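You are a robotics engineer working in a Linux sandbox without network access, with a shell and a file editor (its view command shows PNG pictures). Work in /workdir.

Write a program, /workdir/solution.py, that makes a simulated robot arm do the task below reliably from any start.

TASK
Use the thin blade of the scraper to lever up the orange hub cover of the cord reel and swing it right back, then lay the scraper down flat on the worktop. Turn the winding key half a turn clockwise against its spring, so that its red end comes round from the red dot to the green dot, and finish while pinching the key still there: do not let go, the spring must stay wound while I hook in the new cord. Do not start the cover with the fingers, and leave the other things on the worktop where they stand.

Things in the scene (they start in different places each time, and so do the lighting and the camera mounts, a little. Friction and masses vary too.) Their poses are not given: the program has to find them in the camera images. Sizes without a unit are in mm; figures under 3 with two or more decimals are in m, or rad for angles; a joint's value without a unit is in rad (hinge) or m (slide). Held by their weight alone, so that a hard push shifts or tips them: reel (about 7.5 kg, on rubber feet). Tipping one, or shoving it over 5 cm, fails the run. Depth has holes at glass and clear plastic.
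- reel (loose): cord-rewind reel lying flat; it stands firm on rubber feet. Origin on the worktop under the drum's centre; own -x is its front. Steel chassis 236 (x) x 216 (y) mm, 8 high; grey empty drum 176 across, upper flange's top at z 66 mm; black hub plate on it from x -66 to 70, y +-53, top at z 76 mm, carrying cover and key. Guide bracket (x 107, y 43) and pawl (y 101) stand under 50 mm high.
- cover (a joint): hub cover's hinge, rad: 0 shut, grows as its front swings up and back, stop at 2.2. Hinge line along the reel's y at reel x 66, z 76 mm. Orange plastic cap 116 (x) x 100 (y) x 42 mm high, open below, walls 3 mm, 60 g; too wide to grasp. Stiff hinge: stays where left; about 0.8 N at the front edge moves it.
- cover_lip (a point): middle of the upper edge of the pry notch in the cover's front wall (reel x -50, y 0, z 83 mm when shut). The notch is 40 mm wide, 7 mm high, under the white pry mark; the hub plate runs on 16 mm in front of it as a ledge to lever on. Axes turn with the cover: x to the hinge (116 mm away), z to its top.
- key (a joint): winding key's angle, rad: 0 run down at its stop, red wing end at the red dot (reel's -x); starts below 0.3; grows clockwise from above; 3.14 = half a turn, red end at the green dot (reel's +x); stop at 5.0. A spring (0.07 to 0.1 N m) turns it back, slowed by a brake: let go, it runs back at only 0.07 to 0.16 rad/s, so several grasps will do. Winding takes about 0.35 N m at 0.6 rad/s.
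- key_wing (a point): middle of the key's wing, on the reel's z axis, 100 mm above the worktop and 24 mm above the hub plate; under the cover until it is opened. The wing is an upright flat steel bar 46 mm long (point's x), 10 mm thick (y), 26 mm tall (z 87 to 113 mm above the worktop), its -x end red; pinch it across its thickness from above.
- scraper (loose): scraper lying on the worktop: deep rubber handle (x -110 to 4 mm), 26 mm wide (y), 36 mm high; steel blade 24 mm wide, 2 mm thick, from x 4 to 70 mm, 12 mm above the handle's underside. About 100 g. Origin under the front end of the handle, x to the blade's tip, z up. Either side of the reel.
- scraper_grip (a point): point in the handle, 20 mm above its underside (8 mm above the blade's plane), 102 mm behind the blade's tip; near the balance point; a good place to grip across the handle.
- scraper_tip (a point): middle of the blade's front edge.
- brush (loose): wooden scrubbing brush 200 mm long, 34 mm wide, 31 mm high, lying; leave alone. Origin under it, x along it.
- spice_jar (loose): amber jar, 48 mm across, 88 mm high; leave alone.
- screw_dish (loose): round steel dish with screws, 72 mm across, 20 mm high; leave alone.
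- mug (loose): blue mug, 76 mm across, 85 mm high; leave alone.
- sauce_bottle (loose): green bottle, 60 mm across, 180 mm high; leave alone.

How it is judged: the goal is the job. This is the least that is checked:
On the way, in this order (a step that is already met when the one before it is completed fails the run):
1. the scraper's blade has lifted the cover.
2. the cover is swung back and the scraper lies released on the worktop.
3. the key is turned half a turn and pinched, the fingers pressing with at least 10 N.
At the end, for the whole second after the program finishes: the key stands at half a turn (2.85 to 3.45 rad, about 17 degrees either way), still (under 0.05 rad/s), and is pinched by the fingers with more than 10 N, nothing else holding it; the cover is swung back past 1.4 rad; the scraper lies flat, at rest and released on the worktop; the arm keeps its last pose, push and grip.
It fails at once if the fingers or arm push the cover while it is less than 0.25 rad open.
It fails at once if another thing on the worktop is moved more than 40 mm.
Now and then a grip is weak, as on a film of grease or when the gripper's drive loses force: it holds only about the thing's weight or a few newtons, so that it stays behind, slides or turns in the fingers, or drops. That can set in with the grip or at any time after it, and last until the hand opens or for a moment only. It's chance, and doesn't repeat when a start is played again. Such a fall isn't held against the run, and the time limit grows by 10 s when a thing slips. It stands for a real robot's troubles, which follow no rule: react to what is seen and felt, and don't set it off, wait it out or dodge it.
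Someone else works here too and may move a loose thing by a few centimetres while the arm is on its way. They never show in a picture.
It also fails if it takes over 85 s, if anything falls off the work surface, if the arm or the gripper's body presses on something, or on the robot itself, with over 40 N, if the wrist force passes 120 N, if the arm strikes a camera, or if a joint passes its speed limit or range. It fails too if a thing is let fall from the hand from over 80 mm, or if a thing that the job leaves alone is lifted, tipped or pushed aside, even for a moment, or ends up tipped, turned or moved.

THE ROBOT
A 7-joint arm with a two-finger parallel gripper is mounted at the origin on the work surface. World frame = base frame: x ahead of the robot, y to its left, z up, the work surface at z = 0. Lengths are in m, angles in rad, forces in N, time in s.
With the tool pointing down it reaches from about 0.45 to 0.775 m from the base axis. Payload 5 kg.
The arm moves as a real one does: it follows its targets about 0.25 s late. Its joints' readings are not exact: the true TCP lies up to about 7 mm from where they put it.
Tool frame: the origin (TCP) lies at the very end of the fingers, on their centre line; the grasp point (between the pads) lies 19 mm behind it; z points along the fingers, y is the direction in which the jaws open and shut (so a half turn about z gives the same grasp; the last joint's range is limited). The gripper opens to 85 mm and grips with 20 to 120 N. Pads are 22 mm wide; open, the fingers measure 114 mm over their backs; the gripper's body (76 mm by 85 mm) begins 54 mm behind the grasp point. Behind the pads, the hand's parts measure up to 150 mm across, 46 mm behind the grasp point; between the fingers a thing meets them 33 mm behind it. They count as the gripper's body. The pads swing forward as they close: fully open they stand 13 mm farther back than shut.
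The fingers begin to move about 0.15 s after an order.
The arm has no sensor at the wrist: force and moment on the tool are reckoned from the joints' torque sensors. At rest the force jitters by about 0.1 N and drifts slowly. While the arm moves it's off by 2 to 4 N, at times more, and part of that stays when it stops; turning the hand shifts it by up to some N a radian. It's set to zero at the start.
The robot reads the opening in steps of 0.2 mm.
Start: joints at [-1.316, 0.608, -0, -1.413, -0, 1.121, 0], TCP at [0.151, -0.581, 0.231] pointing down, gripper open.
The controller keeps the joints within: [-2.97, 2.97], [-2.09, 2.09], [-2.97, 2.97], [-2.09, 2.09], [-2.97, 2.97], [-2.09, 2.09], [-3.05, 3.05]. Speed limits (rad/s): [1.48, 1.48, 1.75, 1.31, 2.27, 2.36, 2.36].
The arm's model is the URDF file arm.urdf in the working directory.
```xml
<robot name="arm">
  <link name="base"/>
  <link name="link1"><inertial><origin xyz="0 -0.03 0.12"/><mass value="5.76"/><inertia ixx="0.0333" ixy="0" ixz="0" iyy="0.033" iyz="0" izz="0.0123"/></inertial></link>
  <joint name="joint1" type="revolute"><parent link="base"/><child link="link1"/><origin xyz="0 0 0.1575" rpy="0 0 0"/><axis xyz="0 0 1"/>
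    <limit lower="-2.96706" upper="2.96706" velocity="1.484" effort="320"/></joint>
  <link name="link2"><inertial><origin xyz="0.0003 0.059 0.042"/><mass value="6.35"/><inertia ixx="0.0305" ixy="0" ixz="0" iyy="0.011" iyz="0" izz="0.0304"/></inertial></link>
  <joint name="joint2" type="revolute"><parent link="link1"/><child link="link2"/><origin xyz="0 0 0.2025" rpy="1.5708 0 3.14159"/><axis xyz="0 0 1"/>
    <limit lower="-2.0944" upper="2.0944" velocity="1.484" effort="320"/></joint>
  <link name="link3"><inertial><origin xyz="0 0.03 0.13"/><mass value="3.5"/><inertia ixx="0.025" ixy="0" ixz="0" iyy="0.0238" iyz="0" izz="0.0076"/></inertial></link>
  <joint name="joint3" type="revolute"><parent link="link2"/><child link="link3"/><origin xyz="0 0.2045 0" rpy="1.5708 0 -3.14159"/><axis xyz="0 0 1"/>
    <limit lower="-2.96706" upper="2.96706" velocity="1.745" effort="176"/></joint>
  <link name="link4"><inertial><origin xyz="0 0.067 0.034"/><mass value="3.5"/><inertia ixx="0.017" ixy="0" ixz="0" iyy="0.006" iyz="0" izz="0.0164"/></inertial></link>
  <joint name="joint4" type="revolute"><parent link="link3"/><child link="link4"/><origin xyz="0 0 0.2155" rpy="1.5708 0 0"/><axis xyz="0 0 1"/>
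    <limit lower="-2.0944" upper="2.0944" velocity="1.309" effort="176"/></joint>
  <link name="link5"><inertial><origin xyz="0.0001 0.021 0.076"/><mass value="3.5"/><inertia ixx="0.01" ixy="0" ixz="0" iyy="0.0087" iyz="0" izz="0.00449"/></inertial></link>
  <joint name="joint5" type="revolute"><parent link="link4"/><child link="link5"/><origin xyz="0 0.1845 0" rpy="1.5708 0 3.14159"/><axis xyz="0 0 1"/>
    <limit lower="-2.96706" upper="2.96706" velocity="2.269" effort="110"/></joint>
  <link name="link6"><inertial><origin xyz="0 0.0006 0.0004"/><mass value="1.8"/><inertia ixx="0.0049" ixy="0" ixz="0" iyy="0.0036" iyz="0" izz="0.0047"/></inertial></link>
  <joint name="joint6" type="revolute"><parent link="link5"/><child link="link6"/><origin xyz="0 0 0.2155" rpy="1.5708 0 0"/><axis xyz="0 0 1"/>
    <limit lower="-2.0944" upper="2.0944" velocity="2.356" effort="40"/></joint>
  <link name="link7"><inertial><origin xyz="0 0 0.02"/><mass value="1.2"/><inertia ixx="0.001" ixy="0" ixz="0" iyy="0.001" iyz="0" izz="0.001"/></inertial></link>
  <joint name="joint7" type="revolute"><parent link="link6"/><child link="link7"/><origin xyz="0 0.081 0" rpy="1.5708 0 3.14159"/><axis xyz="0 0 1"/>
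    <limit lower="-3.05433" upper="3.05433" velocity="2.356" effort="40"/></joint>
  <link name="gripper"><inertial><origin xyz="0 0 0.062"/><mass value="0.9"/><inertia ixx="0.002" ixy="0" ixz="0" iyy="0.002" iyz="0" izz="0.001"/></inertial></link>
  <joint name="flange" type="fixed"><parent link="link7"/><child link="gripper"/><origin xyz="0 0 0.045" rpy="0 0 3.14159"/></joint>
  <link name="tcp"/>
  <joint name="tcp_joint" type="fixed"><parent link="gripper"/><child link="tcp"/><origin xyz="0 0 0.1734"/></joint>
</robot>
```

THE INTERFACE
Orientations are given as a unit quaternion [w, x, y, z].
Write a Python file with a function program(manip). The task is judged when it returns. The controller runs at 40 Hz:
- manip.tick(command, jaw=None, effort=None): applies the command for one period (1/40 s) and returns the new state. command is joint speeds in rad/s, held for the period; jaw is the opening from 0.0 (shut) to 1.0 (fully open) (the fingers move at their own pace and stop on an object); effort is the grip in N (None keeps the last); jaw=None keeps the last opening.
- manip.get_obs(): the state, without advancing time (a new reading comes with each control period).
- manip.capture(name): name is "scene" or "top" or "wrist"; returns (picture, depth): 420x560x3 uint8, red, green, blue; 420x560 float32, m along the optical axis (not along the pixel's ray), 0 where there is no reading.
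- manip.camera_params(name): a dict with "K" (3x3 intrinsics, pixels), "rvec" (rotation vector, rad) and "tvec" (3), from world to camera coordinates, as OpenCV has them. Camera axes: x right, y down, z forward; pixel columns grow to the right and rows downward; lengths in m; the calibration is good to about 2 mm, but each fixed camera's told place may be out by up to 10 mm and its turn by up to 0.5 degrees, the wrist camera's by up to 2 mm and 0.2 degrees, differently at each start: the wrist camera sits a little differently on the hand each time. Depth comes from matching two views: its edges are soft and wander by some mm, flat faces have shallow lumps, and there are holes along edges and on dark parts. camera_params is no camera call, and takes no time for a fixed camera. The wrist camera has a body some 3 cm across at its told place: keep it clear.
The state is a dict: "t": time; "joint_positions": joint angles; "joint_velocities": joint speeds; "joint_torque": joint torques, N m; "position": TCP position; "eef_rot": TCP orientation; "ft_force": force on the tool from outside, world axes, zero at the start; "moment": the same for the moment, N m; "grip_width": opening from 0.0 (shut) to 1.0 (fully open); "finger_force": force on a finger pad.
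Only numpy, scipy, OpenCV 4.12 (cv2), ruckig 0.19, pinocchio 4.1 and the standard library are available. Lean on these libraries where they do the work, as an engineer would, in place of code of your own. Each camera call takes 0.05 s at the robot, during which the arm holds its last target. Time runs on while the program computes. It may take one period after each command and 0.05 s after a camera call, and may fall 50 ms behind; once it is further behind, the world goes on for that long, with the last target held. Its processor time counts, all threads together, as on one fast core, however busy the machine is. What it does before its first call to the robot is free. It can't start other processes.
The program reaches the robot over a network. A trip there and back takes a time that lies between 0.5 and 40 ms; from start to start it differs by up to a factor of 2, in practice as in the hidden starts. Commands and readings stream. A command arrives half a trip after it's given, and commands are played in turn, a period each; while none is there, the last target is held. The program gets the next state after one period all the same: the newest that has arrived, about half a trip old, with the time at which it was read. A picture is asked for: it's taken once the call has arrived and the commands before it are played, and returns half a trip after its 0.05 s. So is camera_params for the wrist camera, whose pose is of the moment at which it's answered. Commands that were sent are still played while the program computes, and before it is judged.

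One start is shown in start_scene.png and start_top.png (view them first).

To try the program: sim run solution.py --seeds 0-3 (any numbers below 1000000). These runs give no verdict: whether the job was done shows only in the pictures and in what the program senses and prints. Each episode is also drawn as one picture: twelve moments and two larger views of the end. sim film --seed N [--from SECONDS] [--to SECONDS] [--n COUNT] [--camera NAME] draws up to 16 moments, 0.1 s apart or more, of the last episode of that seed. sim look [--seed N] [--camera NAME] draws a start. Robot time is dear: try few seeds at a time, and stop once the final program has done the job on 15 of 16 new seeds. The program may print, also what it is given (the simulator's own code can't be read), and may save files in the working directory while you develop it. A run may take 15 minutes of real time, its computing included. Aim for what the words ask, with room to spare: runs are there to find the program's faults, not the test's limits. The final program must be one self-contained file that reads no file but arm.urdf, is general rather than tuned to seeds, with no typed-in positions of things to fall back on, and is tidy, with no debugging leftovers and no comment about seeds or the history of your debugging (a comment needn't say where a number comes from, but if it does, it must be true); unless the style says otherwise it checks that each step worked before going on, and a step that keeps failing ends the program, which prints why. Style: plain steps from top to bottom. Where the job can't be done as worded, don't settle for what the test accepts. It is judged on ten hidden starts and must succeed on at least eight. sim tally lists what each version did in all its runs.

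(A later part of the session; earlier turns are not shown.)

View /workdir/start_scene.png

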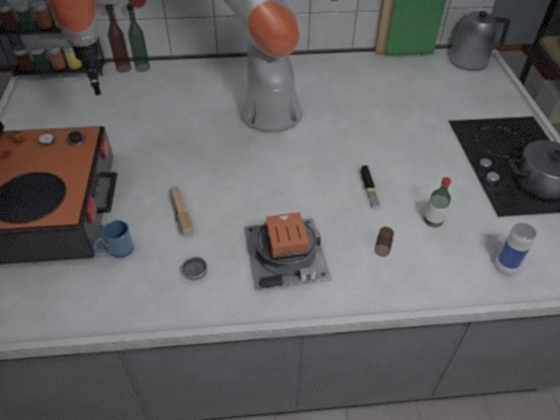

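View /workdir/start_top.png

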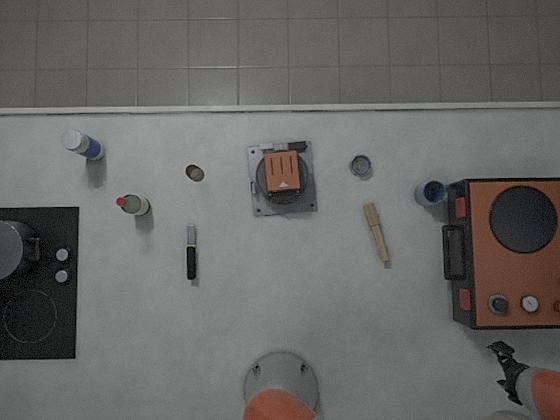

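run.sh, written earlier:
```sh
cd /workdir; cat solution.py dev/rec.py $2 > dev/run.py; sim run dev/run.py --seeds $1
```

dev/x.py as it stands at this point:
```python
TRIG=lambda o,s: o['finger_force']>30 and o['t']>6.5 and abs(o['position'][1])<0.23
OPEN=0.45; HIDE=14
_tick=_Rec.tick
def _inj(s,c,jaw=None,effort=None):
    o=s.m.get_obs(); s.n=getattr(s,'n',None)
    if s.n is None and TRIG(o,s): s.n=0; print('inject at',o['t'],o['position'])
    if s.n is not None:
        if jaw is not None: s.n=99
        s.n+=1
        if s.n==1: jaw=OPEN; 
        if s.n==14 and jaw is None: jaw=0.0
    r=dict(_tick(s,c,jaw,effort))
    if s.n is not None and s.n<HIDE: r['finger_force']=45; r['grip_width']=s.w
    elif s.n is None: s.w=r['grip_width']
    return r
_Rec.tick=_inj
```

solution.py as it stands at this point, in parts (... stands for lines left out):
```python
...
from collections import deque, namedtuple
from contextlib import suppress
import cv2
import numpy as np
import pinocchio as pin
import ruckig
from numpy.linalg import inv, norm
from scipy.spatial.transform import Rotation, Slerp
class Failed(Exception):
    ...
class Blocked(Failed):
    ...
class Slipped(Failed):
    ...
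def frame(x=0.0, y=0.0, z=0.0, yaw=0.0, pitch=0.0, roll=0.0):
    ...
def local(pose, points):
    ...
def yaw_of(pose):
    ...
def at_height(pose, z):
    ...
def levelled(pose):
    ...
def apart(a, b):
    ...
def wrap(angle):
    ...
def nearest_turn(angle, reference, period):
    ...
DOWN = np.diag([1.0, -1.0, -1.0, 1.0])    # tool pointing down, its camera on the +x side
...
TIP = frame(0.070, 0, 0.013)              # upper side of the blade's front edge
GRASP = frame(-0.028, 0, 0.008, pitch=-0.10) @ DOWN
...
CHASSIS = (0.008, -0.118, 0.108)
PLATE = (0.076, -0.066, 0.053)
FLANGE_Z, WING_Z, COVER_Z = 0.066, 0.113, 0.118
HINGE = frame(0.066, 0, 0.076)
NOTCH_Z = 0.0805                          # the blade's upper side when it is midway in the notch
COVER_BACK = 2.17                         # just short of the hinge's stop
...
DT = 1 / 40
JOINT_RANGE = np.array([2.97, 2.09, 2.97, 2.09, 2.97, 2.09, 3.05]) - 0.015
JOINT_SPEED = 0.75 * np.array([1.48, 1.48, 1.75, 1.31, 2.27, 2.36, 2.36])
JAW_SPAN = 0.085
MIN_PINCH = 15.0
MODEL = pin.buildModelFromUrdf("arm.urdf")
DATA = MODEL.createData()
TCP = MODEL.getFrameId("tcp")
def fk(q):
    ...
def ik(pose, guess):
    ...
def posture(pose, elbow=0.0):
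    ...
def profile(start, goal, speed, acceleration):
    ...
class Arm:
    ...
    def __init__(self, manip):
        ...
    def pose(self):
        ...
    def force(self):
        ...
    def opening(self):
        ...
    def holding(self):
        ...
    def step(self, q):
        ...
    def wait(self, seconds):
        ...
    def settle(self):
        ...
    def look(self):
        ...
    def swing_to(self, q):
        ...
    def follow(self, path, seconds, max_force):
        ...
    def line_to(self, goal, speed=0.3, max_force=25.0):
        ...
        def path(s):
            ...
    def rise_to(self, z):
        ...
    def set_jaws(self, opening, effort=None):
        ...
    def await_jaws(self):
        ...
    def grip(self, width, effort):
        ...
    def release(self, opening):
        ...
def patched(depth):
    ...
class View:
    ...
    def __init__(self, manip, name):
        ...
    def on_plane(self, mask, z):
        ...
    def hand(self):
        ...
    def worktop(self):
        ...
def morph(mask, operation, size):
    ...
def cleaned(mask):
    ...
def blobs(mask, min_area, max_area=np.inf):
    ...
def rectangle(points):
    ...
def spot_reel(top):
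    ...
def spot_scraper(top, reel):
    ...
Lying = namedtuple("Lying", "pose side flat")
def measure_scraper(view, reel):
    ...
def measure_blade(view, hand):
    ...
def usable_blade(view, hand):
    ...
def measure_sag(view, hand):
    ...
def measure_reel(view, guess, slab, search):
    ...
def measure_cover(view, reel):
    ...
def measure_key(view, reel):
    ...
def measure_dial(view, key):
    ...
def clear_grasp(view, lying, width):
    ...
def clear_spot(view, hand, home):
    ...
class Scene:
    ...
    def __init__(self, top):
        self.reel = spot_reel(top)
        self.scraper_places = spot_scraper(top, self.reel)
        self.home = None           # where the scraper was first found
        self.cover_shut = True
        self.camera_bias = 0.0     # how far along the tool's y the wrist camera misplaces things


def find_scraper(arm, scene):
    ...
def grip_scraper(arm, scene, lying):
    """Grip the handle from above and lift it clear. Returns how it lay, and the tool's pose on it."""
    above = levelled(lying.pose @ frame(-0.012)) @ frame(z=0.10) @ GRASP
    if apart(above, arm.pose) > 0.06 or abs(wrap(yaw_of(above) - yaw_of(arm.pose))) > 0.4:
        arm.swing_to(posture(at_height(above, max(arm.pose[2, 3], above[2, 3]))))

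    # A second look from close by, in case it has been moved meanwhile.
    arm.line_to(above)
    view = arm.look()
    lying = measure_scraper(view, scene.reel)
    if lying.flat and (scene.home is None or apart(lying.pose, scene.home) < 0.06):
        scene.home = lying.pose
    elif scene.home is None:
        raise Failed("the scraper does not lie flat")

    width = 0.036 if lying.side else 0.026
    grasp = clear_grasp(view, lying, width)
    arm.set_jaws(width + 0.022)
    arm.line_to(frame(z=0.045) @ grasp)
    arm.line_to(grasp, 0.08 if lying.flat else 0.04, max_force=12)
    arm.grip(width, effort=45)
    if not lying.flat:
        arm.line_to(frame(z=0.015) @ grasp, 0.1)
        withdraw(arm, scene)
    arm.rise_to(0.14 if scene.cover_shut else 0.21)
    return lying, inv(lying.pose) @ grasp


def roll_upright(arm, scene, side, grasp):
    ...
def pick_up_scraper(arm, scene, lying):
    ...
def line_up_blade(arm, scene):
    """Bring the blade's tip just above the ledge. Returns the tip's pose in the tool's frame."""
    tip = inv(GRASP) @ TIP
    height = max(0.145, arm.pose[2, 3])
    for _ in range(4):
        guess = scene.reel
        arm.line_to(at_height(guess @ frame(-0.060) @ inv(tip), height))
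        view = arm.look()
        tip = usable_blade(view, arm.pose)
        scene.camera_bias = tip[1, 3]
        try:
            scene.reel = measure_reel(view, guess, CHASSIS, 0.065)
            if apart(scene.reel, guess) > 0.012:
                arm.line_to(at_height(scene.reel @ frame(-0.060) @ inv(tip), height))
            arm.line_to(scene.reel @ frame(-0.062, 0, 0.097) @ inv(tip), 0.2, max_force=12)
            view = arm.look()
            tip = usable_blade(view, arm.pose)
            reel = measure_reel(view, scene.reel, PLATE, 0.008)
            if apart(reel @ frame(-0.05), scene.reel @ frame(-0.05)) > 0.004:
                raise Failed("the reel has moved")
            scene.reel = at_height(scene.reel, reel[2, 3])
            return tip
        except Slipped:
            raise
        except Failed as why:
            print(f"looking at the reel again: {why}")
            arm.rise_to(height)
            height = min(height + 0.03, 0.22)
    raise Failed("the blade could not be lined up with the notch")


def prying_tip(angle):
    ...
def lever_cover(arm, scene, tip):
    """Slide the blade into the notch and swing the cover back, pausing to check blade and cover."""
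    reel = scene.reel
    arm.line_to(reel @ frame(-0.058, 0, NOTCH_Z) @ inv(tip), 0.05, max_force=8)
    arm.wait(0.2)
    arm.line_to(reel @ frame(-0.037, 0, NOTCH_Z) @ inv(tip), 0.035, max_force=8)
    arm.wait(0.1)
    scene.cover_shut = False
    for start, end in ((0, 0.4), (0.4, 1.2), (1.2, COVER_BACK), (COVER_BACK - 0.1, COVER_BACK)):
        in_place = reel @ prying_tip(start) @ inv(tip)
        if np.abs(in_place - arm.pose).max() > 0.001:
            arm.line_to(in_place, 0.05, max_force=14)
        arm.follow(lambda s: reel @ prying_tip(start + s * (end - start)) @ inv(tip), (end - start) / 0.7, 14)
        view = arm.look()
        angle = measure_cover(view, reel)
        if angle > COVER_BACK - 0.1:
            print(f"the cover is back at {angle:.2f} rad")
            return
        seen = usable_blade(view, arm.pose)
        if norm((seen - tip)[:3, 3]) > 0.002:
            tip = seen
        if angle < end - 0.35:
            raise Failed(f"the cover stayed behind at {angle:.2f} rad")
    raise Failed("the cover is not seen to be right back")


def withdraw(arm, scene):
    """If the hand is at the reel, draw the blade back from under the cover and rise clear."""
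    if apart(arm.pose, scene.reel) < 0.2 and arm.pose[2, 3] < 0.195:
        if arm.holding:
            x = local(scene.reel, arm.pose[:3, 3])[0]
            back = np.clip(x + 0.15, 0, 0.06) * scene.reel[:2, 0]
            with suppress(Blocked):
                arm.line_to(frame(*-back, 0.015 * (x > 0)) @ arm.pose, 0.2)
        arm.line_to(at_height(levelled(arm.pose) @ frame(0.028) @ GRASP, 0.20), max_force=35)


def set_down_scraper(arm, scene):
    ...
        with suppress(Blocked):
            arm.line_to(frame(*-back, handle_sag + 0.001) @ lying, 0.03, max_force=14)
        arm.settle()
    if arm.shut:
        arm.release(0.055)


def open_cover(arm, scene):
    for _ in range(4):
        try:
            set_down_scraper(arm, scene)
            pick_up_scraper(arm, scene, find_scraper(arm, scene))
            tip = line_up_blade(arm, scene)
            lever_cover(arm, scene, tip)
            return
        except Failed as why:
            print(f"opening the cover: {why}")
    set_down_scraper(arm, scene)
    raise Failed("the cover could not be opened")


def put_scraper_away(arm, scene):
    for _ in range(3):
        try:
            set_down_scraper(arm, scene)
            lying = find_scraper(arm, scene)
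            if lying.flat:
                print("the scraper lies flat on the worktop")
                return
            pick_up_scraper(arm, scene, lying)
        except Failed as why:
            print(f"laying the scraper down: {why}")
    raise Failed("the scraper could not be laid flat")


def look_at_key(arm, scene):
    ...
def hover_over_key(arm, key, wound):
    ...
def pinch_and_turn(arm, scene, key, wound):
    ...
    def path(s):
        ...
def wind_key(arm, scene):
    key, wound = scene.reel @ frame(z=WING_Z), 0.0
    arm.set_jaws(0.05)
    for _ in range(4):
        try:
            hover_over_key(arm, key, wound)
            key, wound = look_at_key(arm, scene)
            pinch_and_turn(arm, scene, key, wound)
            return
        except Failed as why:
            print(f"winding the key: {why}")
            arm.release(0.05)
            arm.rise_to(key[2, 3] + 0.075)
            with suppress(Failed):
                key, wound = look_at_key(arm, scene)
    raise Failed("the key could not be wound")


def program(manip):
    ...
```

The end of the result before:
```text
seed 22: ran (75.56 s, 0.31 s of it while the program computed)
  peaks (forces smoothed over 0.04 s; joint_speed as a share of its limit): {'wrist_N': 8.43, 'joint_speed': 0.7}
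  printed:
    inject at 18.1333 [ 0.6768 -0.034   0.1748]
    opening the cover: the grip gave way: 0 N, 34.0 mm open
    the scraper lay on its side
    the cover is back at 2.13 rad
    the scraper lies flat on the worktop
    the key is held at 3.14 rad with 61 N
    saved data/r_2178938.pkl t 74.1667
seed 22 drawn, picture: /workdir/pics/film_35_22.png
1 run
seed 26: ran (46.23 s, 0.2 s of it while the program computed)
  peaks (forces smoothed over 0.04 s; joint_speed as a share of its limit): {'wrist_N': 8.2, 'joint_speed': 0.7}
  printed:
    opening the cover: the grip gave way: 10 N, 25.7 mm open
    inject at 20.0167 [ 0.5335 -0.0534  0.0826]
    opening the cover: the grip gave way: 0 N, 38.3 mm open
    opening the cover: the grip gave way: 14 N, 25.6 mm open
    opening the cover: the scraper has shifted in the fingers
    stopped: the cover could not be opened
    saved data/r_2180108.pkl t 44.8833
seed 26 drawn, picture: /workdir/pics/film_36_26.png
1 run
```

```bash
cd /workdir; python - <<'E'
s=open('solution.py').read()
def rep(a,b):
    global s
    assert s.count(a)==1,a
    s=s.replace(a,b)
rep("def open_cover(arm, scene):\n    for _ in range(4):","def open_cover(arm, scene):\n    for _ in range(6):")
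rep("def put_scraper_away(arm, scene):\n    for _ in range(3):","def put_scraper_away(arm, scene):\n    for _ in range(4):")
rep("    arm.set_jaws(0.05)\n    for _ in range(4):","    arm.set_jaws(0.05)\n    for _ in range(5):")
rep("arm.pose[2, 3] < 0.195:","arm.pose[2, 3] < scene.carry_height - 0.005:")
rep("@ frame(0.028) @ GRASP, 0.20), max_force=35)","@ frame(0.028) @ GRASP, scene.carry_height), max_force=35)")
rep("arm.rise_to(0.14 if scene.cover_shut else 0.21)","arm.rise_to(scene.carry_height)")
rep("        self.cover_shut = True\n","        self.carry_height = 0.145  # clears the reel with its cover as it stands\n")
rep("    scene.cover_shut = False\n","    scene.carry_height = 0.205\n")
rep("    height = max(0.145, arm.pose[2, 3])\n","    height = scene.carry_height\n")
open('solution.py','w').write(s)
E
mv data/r_* old/
mk(){ (echo "TRIG=lambda o,s: $1"; echo "OPEN=$2; HIDE=$3"; cat dev/inj.py) > dev/x.py; }
H="o['finger_force']>30"
mk "$H and o['t']>6.5 and abs(o['position'][1])<0.23" 0.45 14; bash dev/run.sh 26-26 dev/x.py
mk "$H and o['t']>20 and len(s.shots)>=8 and abs(o['position'][1])>0.14" 0.45 14; bash dev/run.sh 27-28 dev/x.py
```

```text
seed 26: ran (56.13 s, 0.17 s of it while the program computed)
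  peaks (forces smoothed over 0.04 s; joint_speed as a share of its limit): {'wrist_N': 10.35, 'joint_speed': 0.7}
  printed:
    inject at 7.8583 [ 0.5081 -0.227   0.1449]
    opening the cover: the grip gave way: 0 N, 38.3 mm open
    opening the cover: the grip gave way: 10 N, 25.7 mm open
    the cover is back at 2.15 rad
    the scraper lies flat on the worktop
    the key is held at 3.15 rad with 60 N
    saved data/r_2181300.pkl t 54.7667
seed 26 drawn, picture: /workdir/pics/film_37_26.png
1 run
seed 27: ran (41.47 s, 0.22 s of it while the program computed)
  peaks (forces smoothed over 0.04 s; joint_speed as a share of its limit): {'wrist_N': 20.17, 'joint_speed': 0.75}; upsets: ['scraper was moved 32 mm at 2.7 s']
  printed:
    the cover is back at 2.14 rad
    inject at 23.4083 [0.5854 0.1434 0.1789]
    the scraper lies flat on the worktop
    the key is held at 3.10 rad with 60 N
    saved data/r_2182176.pkl t 40.1167
seed 28: ran (64.28 s, 0.28 s of it while the program computed)
  peaks (forces smoothed over 0.04 s; joint_speed as a share of its limit): {'wrist_N': 18.49, 'joint_speed': 0.75}
  printed:
    the cover is back at 2.13 rad
    inject at 22.0083 [0.6327 0.143  0.1862]
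    the scraper lay on its side
    the scraper lies flat on the worktop
    the key is held at 3.08 rad with 60 N
    saved data/r_2182537.pkl t 62.9167
seed 27 drawn, picture: /workdir/pics/film_39_27.png
seed 28 drawn, picture: /workdir/pics/film_39_28.png
2 run
```

View /workdir/pics/film_39_28.png

```bash
cd /workdir; cat solution.py; awk 'length>120' solution.py
```

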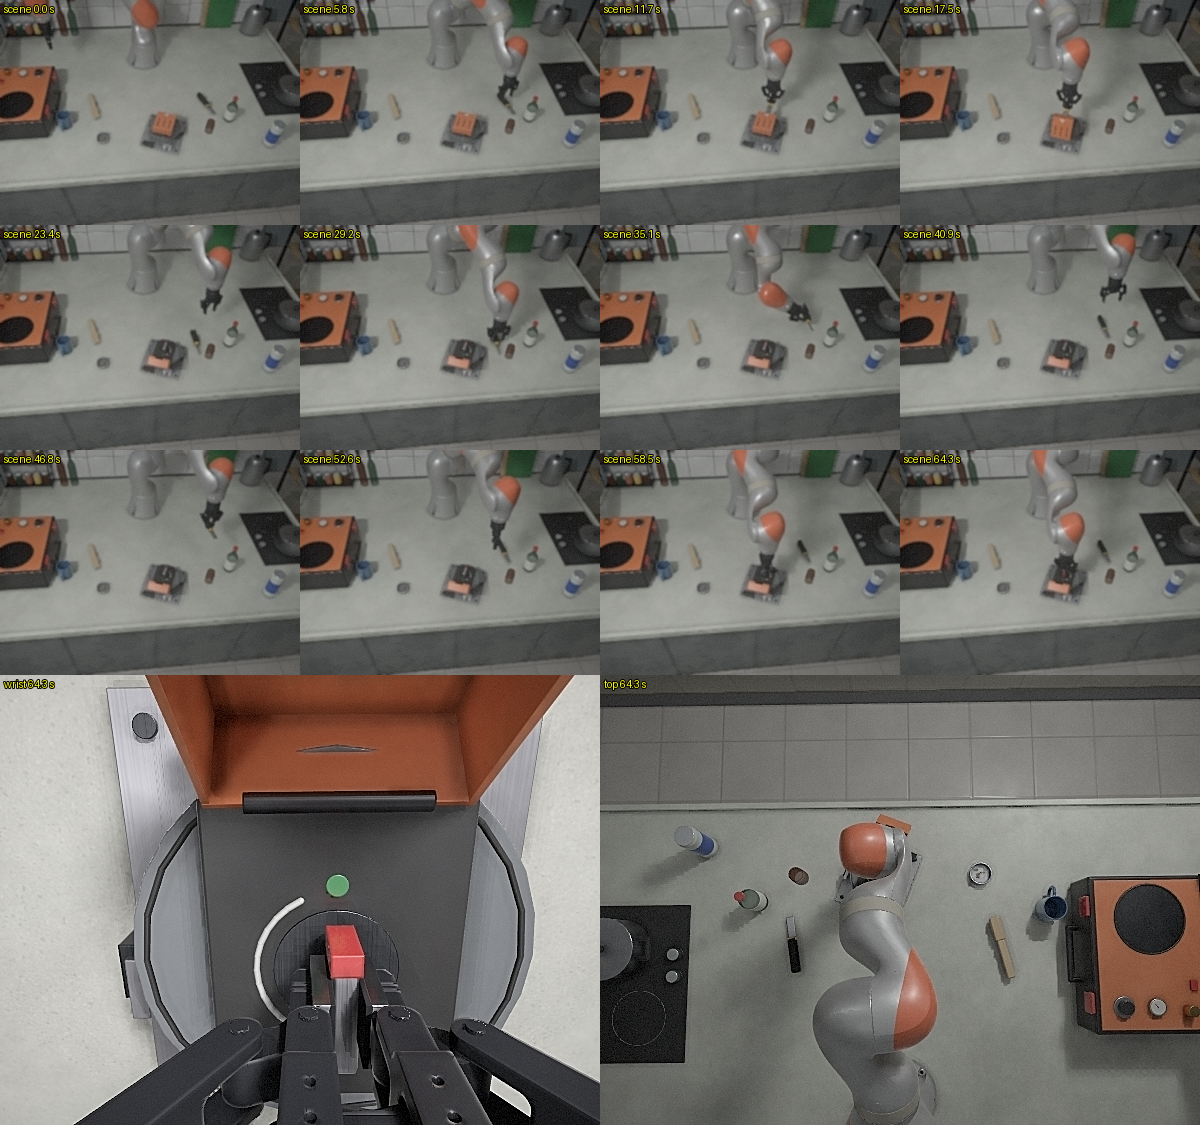

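```text
"""Lever the cord reel's hub cover open with the scraper, then wind the key half a turn and hold it.

The top camera only says where to look; all that is touched is measured with the wrist camera.
Poses are 4x4 matrices in the robot's base frame. Units: m, rad, N, s.
"""
from collections import deque, namedtuple
from contextlib import suppress

import cv2
import numpy as np
import pinocchio as pin
import ruckig
from numpy.linalg import inv, norm
from scipy.spatial.transform import Rotation, Slerp


class Failed(Exception):
    """A step did not work."""


class Blocked(Failed):
    """A move met more force than it should."""


class Slipped(Failed):
    """The thing in the fingers moved, or the grip went weak."""


# ---------------------------------------------------------------- geometry

def frame(x=0.0, y=0.0, z=0.0, yaw=0.0, pitch=0.0, roll=0.0):
    """A pose; a positive pitch dips its x axis."""
    pose = np.eye(4)
    pose[:3, :3] = Rotation.from_euler("ZYX", [yaw, pitch, roll]).as_matrix()
    pose[:3, 3] = x, y, z
    return pose


def local(pose, points):
    return (points - pose[:3, 3]) @ pose[:3, :3]


def yaw_of(pose):
    return np.arctan2(pose[1, 0], pose[0, 0])


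def at_height(pose, z):
    return frame(z=z - pose[2, 3]) @ pose


def levelled(pose):
    return frame(*pose[:3, 3], yaw_of(pose))


def apart(a, b):
    """Horizontal distance between two poses."""
    return norm(a[:2, 3] - b[:2, 3])


def wrap(angle):
    return (angle + np.pi) % (2 * np.pi) - np.pi


def nearest_turn(angle, reference, period):
    """The angle, give or take whole periods, that lies nearest the reference."""
    return wrap(angle + period * np.round((reference - angle) / period))


DOWN = np.diag([1.0, -1.0, -1.0, 1.0])    # tool pointing down, its camera on the +x side

# In the scraper's frame. The tool leans a little, so that its camera sees the whole blade.
TIP = frame(0.070, 0, 0.013)              # upper side of the blade's front edge
GRASP = frame(-0.028, 0, 0.008, pitch=-0.10) @ DOWN

# In the reel's frame. The chassis and the hub plate are given as (top, front edge, half width).
CHASSIS = (0.008, -0.118, 0.108)
PLATE = (0.076, -0.066, 0.053)
FLANGE_Z, WING_Z, COVER_Z = 0.066, 0.113, 0.118
HINGE = frame(0.066, 0, 0.076)
NOTCH_Z = 0.0805                          # the blade's upper side when it is midway in the notch
COVER_BACK = 2.17                         # just short of the hinge's stop

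# ---------------------------------------------------------------- the arm

DT = 1 / 40
JOINT_RANGE = np.array([2.97, 2.09, 2.97, 2.09, 2.97, 2.09, 3.05]) - 0.015
JOINT_SPEED = 0.75 * np.array([1.48, 1.48, 1.75, 1.31, 2.27, 2.36, 2.36])
JAW_SPAN = 0.085
MIN_PINCH = 15.0
MODEL = pin.buildModelFromUrdf("arm.urdf")
DATA = MODEL.createData()
TCP = MODEL.getFrameId("tcp")


def fk(q):
    pin.framesForwardKinematics(MODEL, DATA, q)
    return DATA.oMf[TCP].homogeneous.copy()


def ik(pose, guess):
    """Joint angles for a tool pose. Joint 3, which swings the elbow out, stays as in the guess."""
    q, free = guess.copy(), [0, 1, 3, 4, 5, 6]
    for _ in range(40):
        now = fk(q)
        error = np.r_[pose[:3, 3] - now[:3, 3], pin.log3(pose[:3, :3] @ now[:3, :3].T)]
        if np.abs(error).max() < 1e-5:
            return q
        jacobian = pin.computeFrameJacobian(MODEL, DATA, q, TCP, pin.LOCAL_WORLD_ALIGNED)
        step = np.linalg.lstsq(jacobian[:, free], error, rcond=None)[0]
        q[free] += step / max(1.0, np.abs(step).max() / 0.3)
    raise Failed(f"the arm cannot reach {pose[:3, 3].round(3)}")


def posture(pose, elbow=0.0):
    """Elbow-up joint angles for a tool pose that points roughly down."""
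    bearing = np.arctan2(pose[1, 3], pose[0, 3])
    q = ik(pose, np.array([bearing, 0.7, elbow, -1.4, 0, 1.0, wrap(bearing - yaw_of(pose))]))
    q[6] = wrap(q[6])
    return q


def profile(start, goal, speed, acceleration):
    """A jerk-limited move from rest to rest, one sample a control period."""
    order = ruckig.InputParameter(len(start))
    order.current_position, order.target_position = list(start), list(goal)
    order.max_velocity, order.max_acceleration = list(speed), list(acceleration)
    order.max_jerk = [10 * a for a in acceleration]
    order.synchronization = ruckig.Synchronization.Phase
    trajectory = ruckig.Trajectory(len(start))
    ruckig.Ruckig(len(start)).calculate(order, trajectory)
    for t in np.arange(DT, trajectory.duration + DT, DT):
        yield np.array(trajectory.at_time(min(t, trajectory.duration))[0])


class Arm:
    """Moves the arm, and while a thing is gripped raises Slipped if the grip changes."""

    def __init__(self, manip):
        self.manip = manip
        self.state = manip.get_obs()
        self.target = np.array(self.state["joint_positions"])
        self.shut = False
        self.watched_opening = None

    @property
    def pose(self):
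        return fk(self.target)

    @property
    def force(self):
        return np.array(self.state["ft_force"])

    @property
    def opening(self):
        return self.state["grip_width"] * JAW_SPAN

    @property
    def holding(self):
        return self.shut and self.opening > 0.005

    def step(self, q):
        """Move the target to q: in one period, or in more if the speed limits need it."""
        if np.any(np.abs(q) > JOINT_RANGE):
            raise Failed(f"a joint would leave its range at {q.round(2)}")
        periods = max(1, int(np.ceil(np.abs((q - self.target) / JOINT_SPEED).max() / DT - 0.05)))
        speed = (q - self.target) / (periods * DT)
        for _ in range(periods):
            self.state = self.manip.tick(speed)
        self.target = q
        if self.watched_opening is not None:
            pinch = self.state["finger_force"]
            if pinch < MIN_PINCH or abs(self.opening - self.watched_opening) > 0.002:
                self.watched_opening = None
                raise Slipped(f"the grip gave way: {pinch:.0f} N, {self.opening * 1000:.1f} mm open")

    def wait(self, seconds):
        for _ in range(round(seconds / DT)):
            self.step(self.target)

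    def settle(self):
        """Wait until the arm has caught up with its target."""
        for _ in range(30):
            self.step(self.target)
            if np.abs(self.state["joint_positions"] - self.target).max() < 0.0008:
                return

    def look(self):
        self.settle()
        return View(self.manip, "wrist")

    def swing_to(self, q):
        for target in profile(self.target, q, JOINT_SPEED, 2.5 * JOINT_SPEED):
            self.step(target)

    def follow(self, path, seconds, max_force):
        """Take the tool along path(0..1); recoil if the force on it changes by over max_force."""
        rest = self.force
        trail = deque([np.array(self.state["joint_positions"])], maxlen=4)
        for (s,) in profile([0.0], [1.0], [1 / seconds], [1 / seconds / 0.3]):
            self.step(ik(path(np.clip(s, 0, 1)), self.target))
            if norm(self.force - rest) > max_force:
                self.step(trail[0])
                self.settle()
                raise Blocked(f"something is in the way at {self.pose[:3, 3].round(3)}")
            trail.append(np.array(self.state["joint_positions"]))

    def line_to(self, goal, speed=0.3, max_force=25.0):
        start = self.pose
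        turn = Slerp([0, 1], Rotation.from_matrix([start[:3, :3], goal[:3, :3]]))

        def path(s):
            pose = (1 - s) * start + s * goal
            pose[:3, :3] = turn(s).as_matrix()
            return pose

        distance = norm(goal[:3, 3] - start[:3, 3])
        angle = norm(pin.log3(start[:3, :3].T @ goal[:3, :3]))
        self.follow(path, max(distance / speed, angle / 1.2, 0.1), max_force)

    def rise_to(self, z):
        if z > self.pose[2, 3] + 0.002:
            self.line_to(at_height(self.pose, z), max_force=35)

    def set_jaws(self, opening, effort=None):
        self.watched_opening, self.shut = None, opening == 0
        self.state = self.manip.tick(np.zeros(7), jaw=opening / JAW_SPAN, effort=effort)

    def await_jaws(self):
        self.wait(0.25)
        for _ in range(15):
            before = self.opening
            self.wait(0.1)
            if abs(self.opening - before) < 0.0003:
                return

    def grip(self, width, effort):
        """Close on a thing of the given width; open again if that is not what the fingers find."""
        self.settle()
        before = self.opening
        self.set_jaws(0, effort)
        self.await_jaws()
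        found, pinch = self.opening, self.state["finger_force"]
        if abs(found - width) > 0.004 or pinch < MIN_PINCH:
            self.release(before)
            raise Slipped(f"the grip is no good: {pinch:.0f} N, {found * 1000:.1f} mm open")
        self.watched_opening = found

    def release(self, opening):
        self.set_jaws(opening)
        self.await_jaws()
        if self.opening < opening - 0.005:
            raise Failed("the fingers did not open")


# ---------------------------------------------------------------- seeing

def patched(depth):
    """The depth picture with its small holes filled from the nearest reading."""
    distance, nearest = cv2.distanceTransformWithLabels(
        (depth == 0).astype(np.uint8), cv2.DIST_L2, 3, labelType=cv2.DIST_LABEL_PIXEL)
    return np.where(distance < 8, depth[depth > 0][nearest - 1], np.float32(0))


class View:
    """One picture, with the ray and the 3D point of each pixel."""

    def __init__(self, manip, name):
        params = manip.camera_params(name)
        picture, depth = manip.capture(name)
        depth = patched(depth)
        rotation = cv2.Rodrigues(np.array(params["rvec"], float))[0]
        v, u = np.indices(depth.shape, np.float32)
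        unproject = (rotation.T @ inv(params["K"])).astype(np.float32)
        self.eye = -rotation.T @ np.ravel(params["tvec"])
        self.rays = cv2.transform(cv2.merge([u, v, np.ones_like(u)]), unproject)
        self.points = self.rays * depth[..., None] + self.eye.astype(np.float32)
        self.valid = depth > 0
        self.z = np.where(self.valid, self.points[..., 2], np.nan)
        hue, self.saturation, self.value = cv2.split(cv2.cvtColor(cv2.blur(picture, (3, 3)), cv2.COLOR_RGB2HSV))
        self.orange = (hue > 4) & (hue < 18) & (self.saturation > 75)
        self.red = ((hue < 5) | (hue > 170)) & (self.saturation > 70)
        self.green = (hue > 45) & (hue < 85) & (self.saturation > 45)

    def on_plane(self, mask, z):
        """Where the masked pixels' rays meet a level plane."""
        rays = self.rays[mask]
        return self.eye + rays * ((z - self.eye[2]) / rays[:, 2:])

    def hand(self):
        """The pixels of a wrist picture that show the fingers or the soft edge round them."""
        return morph(self.z > self.eye[2] - 0.16, cv2.MORPH_DILATE, 11)

    def worktop(self):
        """The height at which the worktop appears, which the arm's errors put a little off zero."""
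        z = self.z[::3, ::3]
        z = z[np.abs(z) < 0.015]
        if len(z) < 200:
            raise Failed("the worktop is not in the picture")
        for band in (0.006, 0.003):
            z = z[np.abs(z - np.percentile(z, 30)) < band]
        return float(np.median(z))


def morph(mask, operation, size):
    return cv2.morphologyEx(mask.astype(np.uint8), operation, np.ones((size, size), np.uint8)) > 0


def cleaned(mask):
    """The mask without the depth picture's pinholes and the streaks along its edges."""
    return morph(morph(mask, cv2.MORPH_CLOSE, 3), cv2.MORPH_OPEN, 5)


def blobs(mask, min_area, max_area=np.inf):
    count, labels, stats, _ = cv2.connectedComponentsWithStats(mask.astype(np.uint8))
    return [labels == i for i in range(1, count) if min_area <= stats[i, cv2.CC_STAT_AREA] <= max_area]


def rectangle(points):
    """Centre, length, width and direction of the smallest rectangle round the points' x and y."""
    centre, (a, b), angle = cv2.minAreaRect((points[:, :2] * 1000).astype(np.float32))
    return np.array(centre) / 1000, max(a, b) / 1000, min(a, b) / 1000, np.radians(angle + 90 * (a < b))


def spot_reel(top):
    """Rough pose of the reel, from the orange cover and the white mark near its front edge."""
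    for blob in blobs(top.orange & (np.abs(top.z - COVER_Z) < 0.035), 300, 3000):
        centre, length, width, angle = rectangle(top.points[blob & (top.z > np.median(top.z[blob]) - 0.012)])
        hull = cv2.convexHull(cv2.findNonZero(blob.astype(np.uint8)))
        inside = morph(cv2.fillConvexPoly(np.zeros(blob.shape, np.uint8), hull, 1), cv2.MORPH_ERODE, 5)
        mark = inside & (top.saturation < 60) & (top.value > np.median(top.value[blob]))
        if 0.095 < length < 0.145 and 0.08 < width < 0.13 and mark.sum() > 5:
            dx, dy = centre - top.on_plane(mark, np.median(top.z[blob])).mean(0)[:2]
            return frame(*centre, yaw=nearest_turn(angle, np.arctan2(dy, dx), np.pi / 2)) @ frame(-0.008)
    raise Failed("the reel's cover is not in the top picture")


def spot_scraper(top, reel):
    """Rough poses of the dark bars that may be the scraper's handle, the darkest first."""
    shade = top.value / np.maximum(cv2.medianBlur(top.value, 41), 1)
    found = []
    for limit in (0.4, 0.5, 0.6, 0.7, 0.8):
        for blob in blobs(morph(shade < limit, cv2.MORPH_OPEN, 3), 120, 700):
            centre, length, width, angle = rectangle(top.on_plane(blob, 0.03))
            pose = frame(*centre, yaw=nearest_turn(angle, np.arctan2(centre[1], centre[0]), np.pi)) @ frame(0.053)
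            fits = 0.09 < length < 0.14 and 0.014 < width < 0.05 and np.mean(top.z[blob] > 0.06) < 0.2
            beside_reel = 0.17 < norm(centre - reel[:2, 3]) < 0.65 and 0.35 < norm(centre) < 0.78
            if fits and beside_reel and all(apart(pose, other) > 0.06 for other in found):
                found.append(pose)
    if not found:
        raise Failed("the scraper is not in the top picture")
    return found


# How the scraper lies. pose: under the handle's front end, x to the tip, z out of the uppermost face.
# side: 0 if upright, else the sign of the y that its underside faces. flat: upright on the worktop.
Lying = namedtuple("Lying", "pose side flat")


def measure_scraper(view, reel):
    """How the scraper lies, on the worktop or on the reel, from the handle's uppermost face."""
    floor = view.worktop()
    x, y, _ = np.moveaxis(local(reel, view.points), 2, 0)
    ground = np.select([(np.abs(x) < 0.028) & (np.abs(y) < 0.010), np.hypot(x, y) < 0.093], [WING_Z, FLANGE_Z], 0.0)
    raised = (view.z > floor + ground + 0.020) & ~view.hand() & ~view.orange
    for blob in blobs(morph(raised, cv2.MORPH_OPEN, 9), 800, 25000):
        points = view.points[blob].astype(float)
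        centre, _, _, angle = rectangle(points)
        along, _, z = local(frame(*centre, yaw=angle), points).T
        fitted = np.abs(along) < 0.04
        for band in (0.003, 0.002, 0.002):            # a line along the ridge, dropping what lies below it
< truncated lines 371-500 >
...n from the red dot to the green one, by whichever of them is seen better."""
    x, y, z = np.moveaxis(local(key, view.points), 2, 0)
    ring = view.valid & (np.abs(np.hypot(x, y) - 0.036) < 0.010) & (np.abs(z + WING_Z - PLATE[0]) < 0.005)
    dot, sign = max((ring & view.green, 1), (ring & view.red, -1), key=lambda option: option[0].sum())
    if dot.sum() < 40:
        raise Failed("neither dot is in the wrist picture")
    dx, dy = sign * (np.median(view.points[dot], axis=0) - key[:3, 3])[:2]
    return np.arctan2(dy, dx)


def clear_grasp(view, lying, width):
    """A tool pose on the handle, as near its balance point as leaves room for both fingers."""
    points = view.points[view.valid & ~view.hand()]
    for x in (-0.030, -0.045, -0.060, -0.075, -0.090):
        grasp = levelled(lying.pose @ frame(x, 0, 0.02)) @ frame(0.03, 0, -0.02 + 0.002 * abs(lying.side)) @ GRASP
        along, across, depth = local(grasp, points).T
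        in_the_way = (np.abs(along) < 0.016) & (np.abs(np.abs(across) - width / 2 - 0.018) < 0.011) & (depth < 0.002)
        if in_the_way.sum() < 120:
            return grasp
    raise Failed("the fingers have no room beside the handle")


def clear_spot(view, hand, home):
    """A place at or near home with nothing in the way of the scraper and the fingers."""
    floor = view.worktop()
    standing = (view.z > floor + 0.005) & (norm(view.points - hand[:3, 3], axis=2) > 0.115)
    glass = morph(~view.valid, cv2.MORPH_OPEN, 21)
    things = np.r_[view.points[morph(standing, cv2.MORPH_OPEN, 11) & view.valid], view.on_plane(glass, 0.04)]
    for shift in ((0, 0), (-0.03, 0), (-0.02, 0.04), (-0.02, -0.04)):
        spot = at_height(home @ frame(*shift), floor)
        if (np.abs(local(spot, things)[:, :2] - [-0.02, 0]) < [0.105, 0.04]).all(1).sum() < 100:
            return spot
    raise Failed("there is no clear place for the scraper")


# ---------------------------------------------------------------- the steps

class Scene:
    """What is known of the things, kept up to date as they are seen."""

    def __init__(self, top):
        self.reel = spot_reel(top)
        self.scraper_places = spot_scraper(top, self.reel)
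        self.home = None           # where the scraper was first found
        self.carry_height = 0.145  # clears the reel with its cover as it stands
        self.camera_bias = 0.0     # how far along the tool's y the wrist camera misplaces things


def find_scraper(arm, scene):
    """Look down on the likely places: those the top camera gave, or later wherever it may have fallen."""
    views = [at_height(place @ GRASP, 0.22) for place in scene.scraper_places]
    if scene.home is not None:
        front = scene.reel @ frame(-0.14)
        between = frame(*(scene.home[:2, 3] + front[:2, 3]) / 2, yaw=yaw_of(scene.home))
        views = [at_height(place @ GRASP, 0.30) for place in (between, front, scene.reel @ frame(0.01))]
        views = sorted(views + [at_height(scene.home @ GRASP, 0.20)], key=lambda pose: apart(pose, arm.pose))
    arm.set_jaws(JAW_SPAN)
    for pose in views:
        arm.rise_to(min(pose[2, 3], 0.22))
        arm.swing_to(posture(pose))
        with suppress(Failed):
            return measure_scraper(arm.look(), scene.reel)
    raise Failed("the scraper is nowhere to be seen")


def grip_scraper(arm, scene, lying):
    """Grip the handle from above and lift it clear. Returns how it lay, and the tool's pose on it."""
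    above = levelled(lying.pose @ frame(-0.012)) @ frame(z=0.10) @ GRASP
    if apart(above, arm.pose) > 0.06 or abs(wrap(yaw_of(above) - yaw_of(arm.pose))) > 0.4:
        arm.swing_to(posture(at_height(above, max(arm.pose[2, 3], above[2, 3]))))

    # A second look from close by, in case it has been moved meanwhile.
    arm.line_to(above)
    view = arm.look()
    lying = measure_scraper(view, scene.reel)
    if lying.flat and (scene.home is None or apart(lying.pose, scene.home) < 0.06):
        scene.home = lying.pose
    elif scene.home is None:
        raise Failed("the scraper does not lie flat")

    width = 0.036 if lying.side else 0.026
    grasp = clear_grasp(view, lying, width)
    arm.set_jaws(width + 0.022)
    arm.line_to(frame(z=0.045) @ grasp)
    arm.line_to(grasp, 0.08 if lying.flat else 0.04, max_force=12)
    arm.grip(width, effort=45)
    if not lying.flat:
        arm.line_to(frame(z=0.015) @ grasp, 0.1)
        withdraw(arm, scene)
    arm.rise_to(scene.carry_height)
    return lying, inv(lying.pose) @ grasp


def roll_upright(arm, scene, side, grasp):
    """Set a scraper that was gripped on its side down on one edge, and push it over with a fingertip."""
    # The hand leans far over towards side. The place, on the scraper's own half of the worktop,
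    # is chosen so that the wrist then passes between the base and the things.
    half = np.sign(scene.home[1, 3])
    radius, bearing, yaw = (0.54, 0.45, 0.8) if side == half else (0.585, 0.63, 0.12)
    spot = frame(yaw=half * bearing) @ frame(radius, yaw=half * (yaw - bearing)) @ frame(0.028)
    arm.swing_to(posture(at_height(spot @ GRASP, max(0.14, arm.pose[2, 3]))))
    arm.line_to(at_height(spot @ GRASP, 0.14))
    spot = clear_spot(arm.look(), arm.pose, spot)
    edge_down = spot @ frame(GRASP[0, 3] - grasp[0, 3], roll=-0.88 * side) @ frame(y=-0.018 * side) @ grasp
    arm.line_to(frame(z=0.06) @ edge_down, 0.25)
    arm.line_to(frame(z=0.007) @ edge_down, 0.12)
    with suppress(Blocked):
        arm.line_to(edge_down, 0.015, max_force=8)
    arm.settle()
    arm.release(0.0385)
    push = side * spot[:2, 1]
    arm.line_to(frame(*0.03 * push, 0.002) @ arm.pose, 0.06)
    arm.line_to(frame(*0.01 * push, 0.06) @ arm.pose)
    arm.set_jaws(JAW_SPAN)
    arm.line_to(at_height(spot @ GRASP, 0.20))


def pick_up_scraper(arm, scene, lying):
    """Take the scraper the right way up, turning it over first if it has fallen on its side."""
    for _ in range(2):
        lying, grasp = grip_scraper(arm, scene, lying)
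        if not lying.side:
            return
        print("the scraper lay on its side")
        roll_upright(arm, scene, lying.side, grasp)
        lying = measure_scraper(arm.look(), scene.reel)
    raise Failed("the scraper will not stand upright")


def line_up_blade(arm, scene):
    """Bring the blade's tip just above the ledge. Returns the tip's pose in the tool's frame."""
    tip = inv(GRASP) @ TIP
    height = scene.carry_height
    for _ in range(4):
        guess = scene.reel
        arm.line_to(at_height(guess @ frame(-0.060) @ inv(tip), height))
        view = arm.look()
        tip = usable_blade(view, arm.pose)
        scene.camera_bias = tip[1, 3]
        try:
            scene.reel = measure_reel(view, guess, CHASSIS, 0.065)
            if apart(scene.reel, guess) > 0.012:
                arm.line_to(at_height(scene.reel @ frame(-0.060) @ inv(tip), height))
            arm.line_to(scene.reel @ frame(-0.062, 0, 0.097) @ inv(tip), 0.2, max_force=12)
            view = arm.look()
            tip = usable_blade(view, arm.pose)
            reel = measure_reel(view, scene.reel, PLATE, 0.008)
            if apart(reel @ frame(-0.05), scene.reel @ frame(-0.05)) > 0.004:
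                raise Failed("the reel has moved")
            scene.reel = at_height(scene.reel, reel[2, 3])
            return tip
        except Slipped:
            raise
        except Failed as why:
            print(f"looking at the reel again: {why}")
            arm.rise_to(height)
            height = min(height + 0.03, 0.22)
    raise Failed("the blade could not be lined up with the notch")


def prying_tip(angle):
    """Where the blade's tip belongs, in the reel's frame, when the cover is open by angle.

    The blade tilts up under the lip and carries it. As the cover rears up the blade slides on in,
    until its tip meets the inside of the cover's top, which it pushes the rest of the way.
    """
    tilt = np.interp(angle, [0, 0.15, 0.6, 1.2, 2.2], [0, 0.14, 0.14, 0, -0.10])
    slant = min(angle + tilt, 1.2)
    depth = np.interp(angle, [0.4, 1.2], [0.010, 0.032 / np.sin(1.2)])
    tip = HINGE @ frame(pitch=angle) @ frame(-0.113 + depth * np.cos(slant), 0, 0.007 + depth * np.sin(slant))
    return frame(*tip[:3, 3], pitch=-tilt)


def lever_cover(arm, scene, tip):
    """Slide the blade into the notch and swing the cover back, pausing to check blade and cover."""
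    reel = scene.reel
    arm.line_to(reel @ frame(-0.058, 0, NOTCH_Z) @ inv(tip), 0.05, max_force=8)
    arm.wait(0.2)
    arm.line_to(reel @ frame(-0.037, 0, NOTCH_Z) @ inv(tip), 0.035, max_force=8)
    arm.wait(0.1)
    scene.carry_height = 0.205
    for start, end in ((0, 0.4), (0.4, 1.2), (1.2, COVER_BACK), (COVER_BACK - 0.1, COVER_BACK)):
        in_place = reel @ prying_tip(start) @ inv(tip)
        if np.abs(in_place - arm.pose).max() > 0.001:
            arm.line_to(in_place, 0.05, max_force=14)
        arm.follow(lambda s: reel @ prying_tip(start + s * (end - start)) @ inv(tip), (end - start) / 0.7, 14)
        view = arm.look()
        angle = measure_cover(view, reel)
        if angle > COVER_BACK - 0.1:
            print(f"the cover is back at {angle:.2f} rad")
            return
        seen = usable_blade(view, arm.pose)
        if norm((seen - tip)[:3, 3]) > 0.002:
            tip = seen
        if angle < end - 0.35:
            raise Failed(f"the cover stayed behind at {angle:.2f} rad")
    raise Failed("the cover is not seen to be right back")


def withdraw(arm, scene):
    """If the hand is at the reel, draw the blade back from under the cover and rise clear."""
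    if apart(arm.pose, scene.reel) < 0.2 and arm.pose[2, 3] < scene.carry_height - 0.005:
        if arm.holding:
            x = local(scene.reel, arm.pose[:3, 3])[0]
            back = np.clip(x + 0.15, 0, 0.06) * scene.reel[:2, 0]
            with suppress(Blocked):
                arm.line_to(frame(*-back, 0.015 * (x > 0)) @ arm.pose, 0.2)
        arm.line_to(at_height(levelled(arm.pose) @ frame(0.028) @ GRASP, scene.carry_height), max_force=35)


def set_down_scraper(arm, scene):
    """Lay the scraper, if it is in the fingers, down where it was found, and let go."""
    arm.watched_opening = None
    withdraw(arm, scene)
    if arm.holding and apart(arm.pose, scene.home @ GRASP) > 0.02:
        arm.rise_to(0.14)
        arm.line_to(at_height(scene.home @ GRASP, 0.14))
    if arm.holding and arm.pose[2, 3] > 0.03:
        view = arm.look()
        lying = clear_spot(view, arm.pose, scene.home) @ GRASP
        handle_sag, sag = measure_sag(view, arm.pose)
        arm.line_to(at_height(lying, min(lying[2, 3] + sag + 0.012, arm.pose[2, 3])), 0.2)

        # Drawing back on the way down lets a drooping blade swing flat instead of digging in.
        back = 0.4 * (sag - handle_sag) * scene.home[:2, 0]
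        with suppress(Blocked):
            arm.line_to(frame(*-back, handle_sag + 0.001) @ lying, 0.03, max_force=14)
        arm.settle()
    if arm.shut:
        arm.release(0.055)


def open_cover(arm, scene):
    for _ in range(6):
        try:
            set_down_scraper(arm, scene)
            pick_up_scraper(arm, scene, find_scraper(arm, scene))
            tip = line_up_blade(arm, scene)
            lever_cover(arm, scene, tip)
            return
        except Failed as why:
            print(f"opening the cover: {why}")
    set_down_scraper(arm, scene)
    raise Failed("the cover could not be opened")


def put_scraper_away(arm, scene):
    for _ in range(4):
        try:
            set_down_scraper(arm, scene)
            lying = find_scraper(arm, scene)
            if lying.flat:
                print("the scraper lies flat on the worktop")
                return
            pick_up_scraper(arm, scene, lying)
        except Failed as why:
            print(f"laying the scraper down: {why}")
    raise Failed("the scraper could not be laid flat")


def look_at_key(arm, scene):
    """The wing's pose, and how far the key is wound, clockwise from above."""
    view = arm.look()
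    key = measure_key(view, scene.reel)
    wound = wrap(measure_dial(view, key) - yaw_of(key) - np.pi / 2) + np.pi / 2
    return key, wound


def hover_over_key(arm, key, wound):
    """Go above the wing, with the wrist and the elbow set so that one grasp can finish the turn."""
    for elbow in (arm.target[2], 0.4, -0.4, 0.7, -0.7):
        options = [posture(key @ frame(z=0.075, yaw=flip) @ DOWN, elbow) for flip in (0, np.pi)]
        options = [q for q in options if q[6] - wound > -2.92 and q[6] + np.pi - wound < 2.92]
        if options:
            arm.swing_to(options[0])
            return
    raise Failed("the wrist has no room for the turn")


def pinch_and_turn(arm, scene, key, wound):
    run_back = min(wound, 0.25)                       # the spring turns it while the hand comes down
    yaw = nearest_turn(yaw_of(key) + run_back, yaw_of(arm.pose), np.pi)
    grasp = frame(*key[:3, 3], yaw) @ frame(0, scene.camera_bias, -0.023)
    arm.line_to(grasp @ frame(z=0.035) @ DOWN, 0.2)
    arm.line_to(grasp @ DOWN, 0.06, max_force=12)
    arm.settle()
    unloaded = arm.force
    arm.grip(0.010, effort=60)
    turn, shift = np.pi - wound + run_back, np.zeros(2)

    def path(s):
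        """Clockwise about the key's axis, giving way to sideways force above 4 N."""
        load = (arm.force - unloaded)[:2]
        shift[:] += 1.5e-4 * DT * load * (1 - 4 / max(norm(load), 4))
        return frame(*shift) @ grasp @ frame(yaw=-s * turn) @ DOWN

    arm.follow(path, max(abs(turn) / 0.7, 0.3), max_force=40)

    # The wing lies flat between the pads, so it points as the hand does.
    pinched = at_height(arm.pose @ frame(y=scene.camera_bias) @ DOWN, key[2, 3])
    error = nearest_turn(measure_dial(arm.look(), pinched) - yaw_of(pinched), 0, np.pi)
    if abs(error) > 0.15:
        raise Failed(f"the key stands {error:.2f} rad off the green dot")
    arm.wait(0.3)
    print(f"the key is held at {np.pi + error:.2f} rad with {arm.state['finger_force']:.0f} N")


def wind_key(arm, scene):
    key, wound = scene.reel @ frame(z=WING_Z), 0.0
    arm.set_jaws(0.05)
    for _ in range(5):
        try:
            hover_over_key(arm, key, wound)
            key, wound = look_at_key(arm, scene)
            pinch_and_turn(arm, scene, key, wound)
            return
        except Failed as why:
            print(f"winding the key: {why}")
            arm.release(0.05)
            arm.rise_to(key[2, 3] + 0.075)
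            with suppress(Failed):
                key, wound = look_at_key(arm, scene)
    raise Failed("the key could not be wound")


def program(manip):
    arm = Arm(manip)
    try:
        scene = Scene(View(manip, "top"))
        arm.rise_to(0.27)
        open_cover(arm, scene)
        put_scraper_away(arm, scene)
        wind_key(arm, scene)
    except Failed as why:
        print(f"stopped: {why}")
            blade = (x > 0.010) & (x < 0.060) & (np.abs(y) < 0.012) & (np.abs(z - (0.013 if upright else 0.021)) < 0.007)
```

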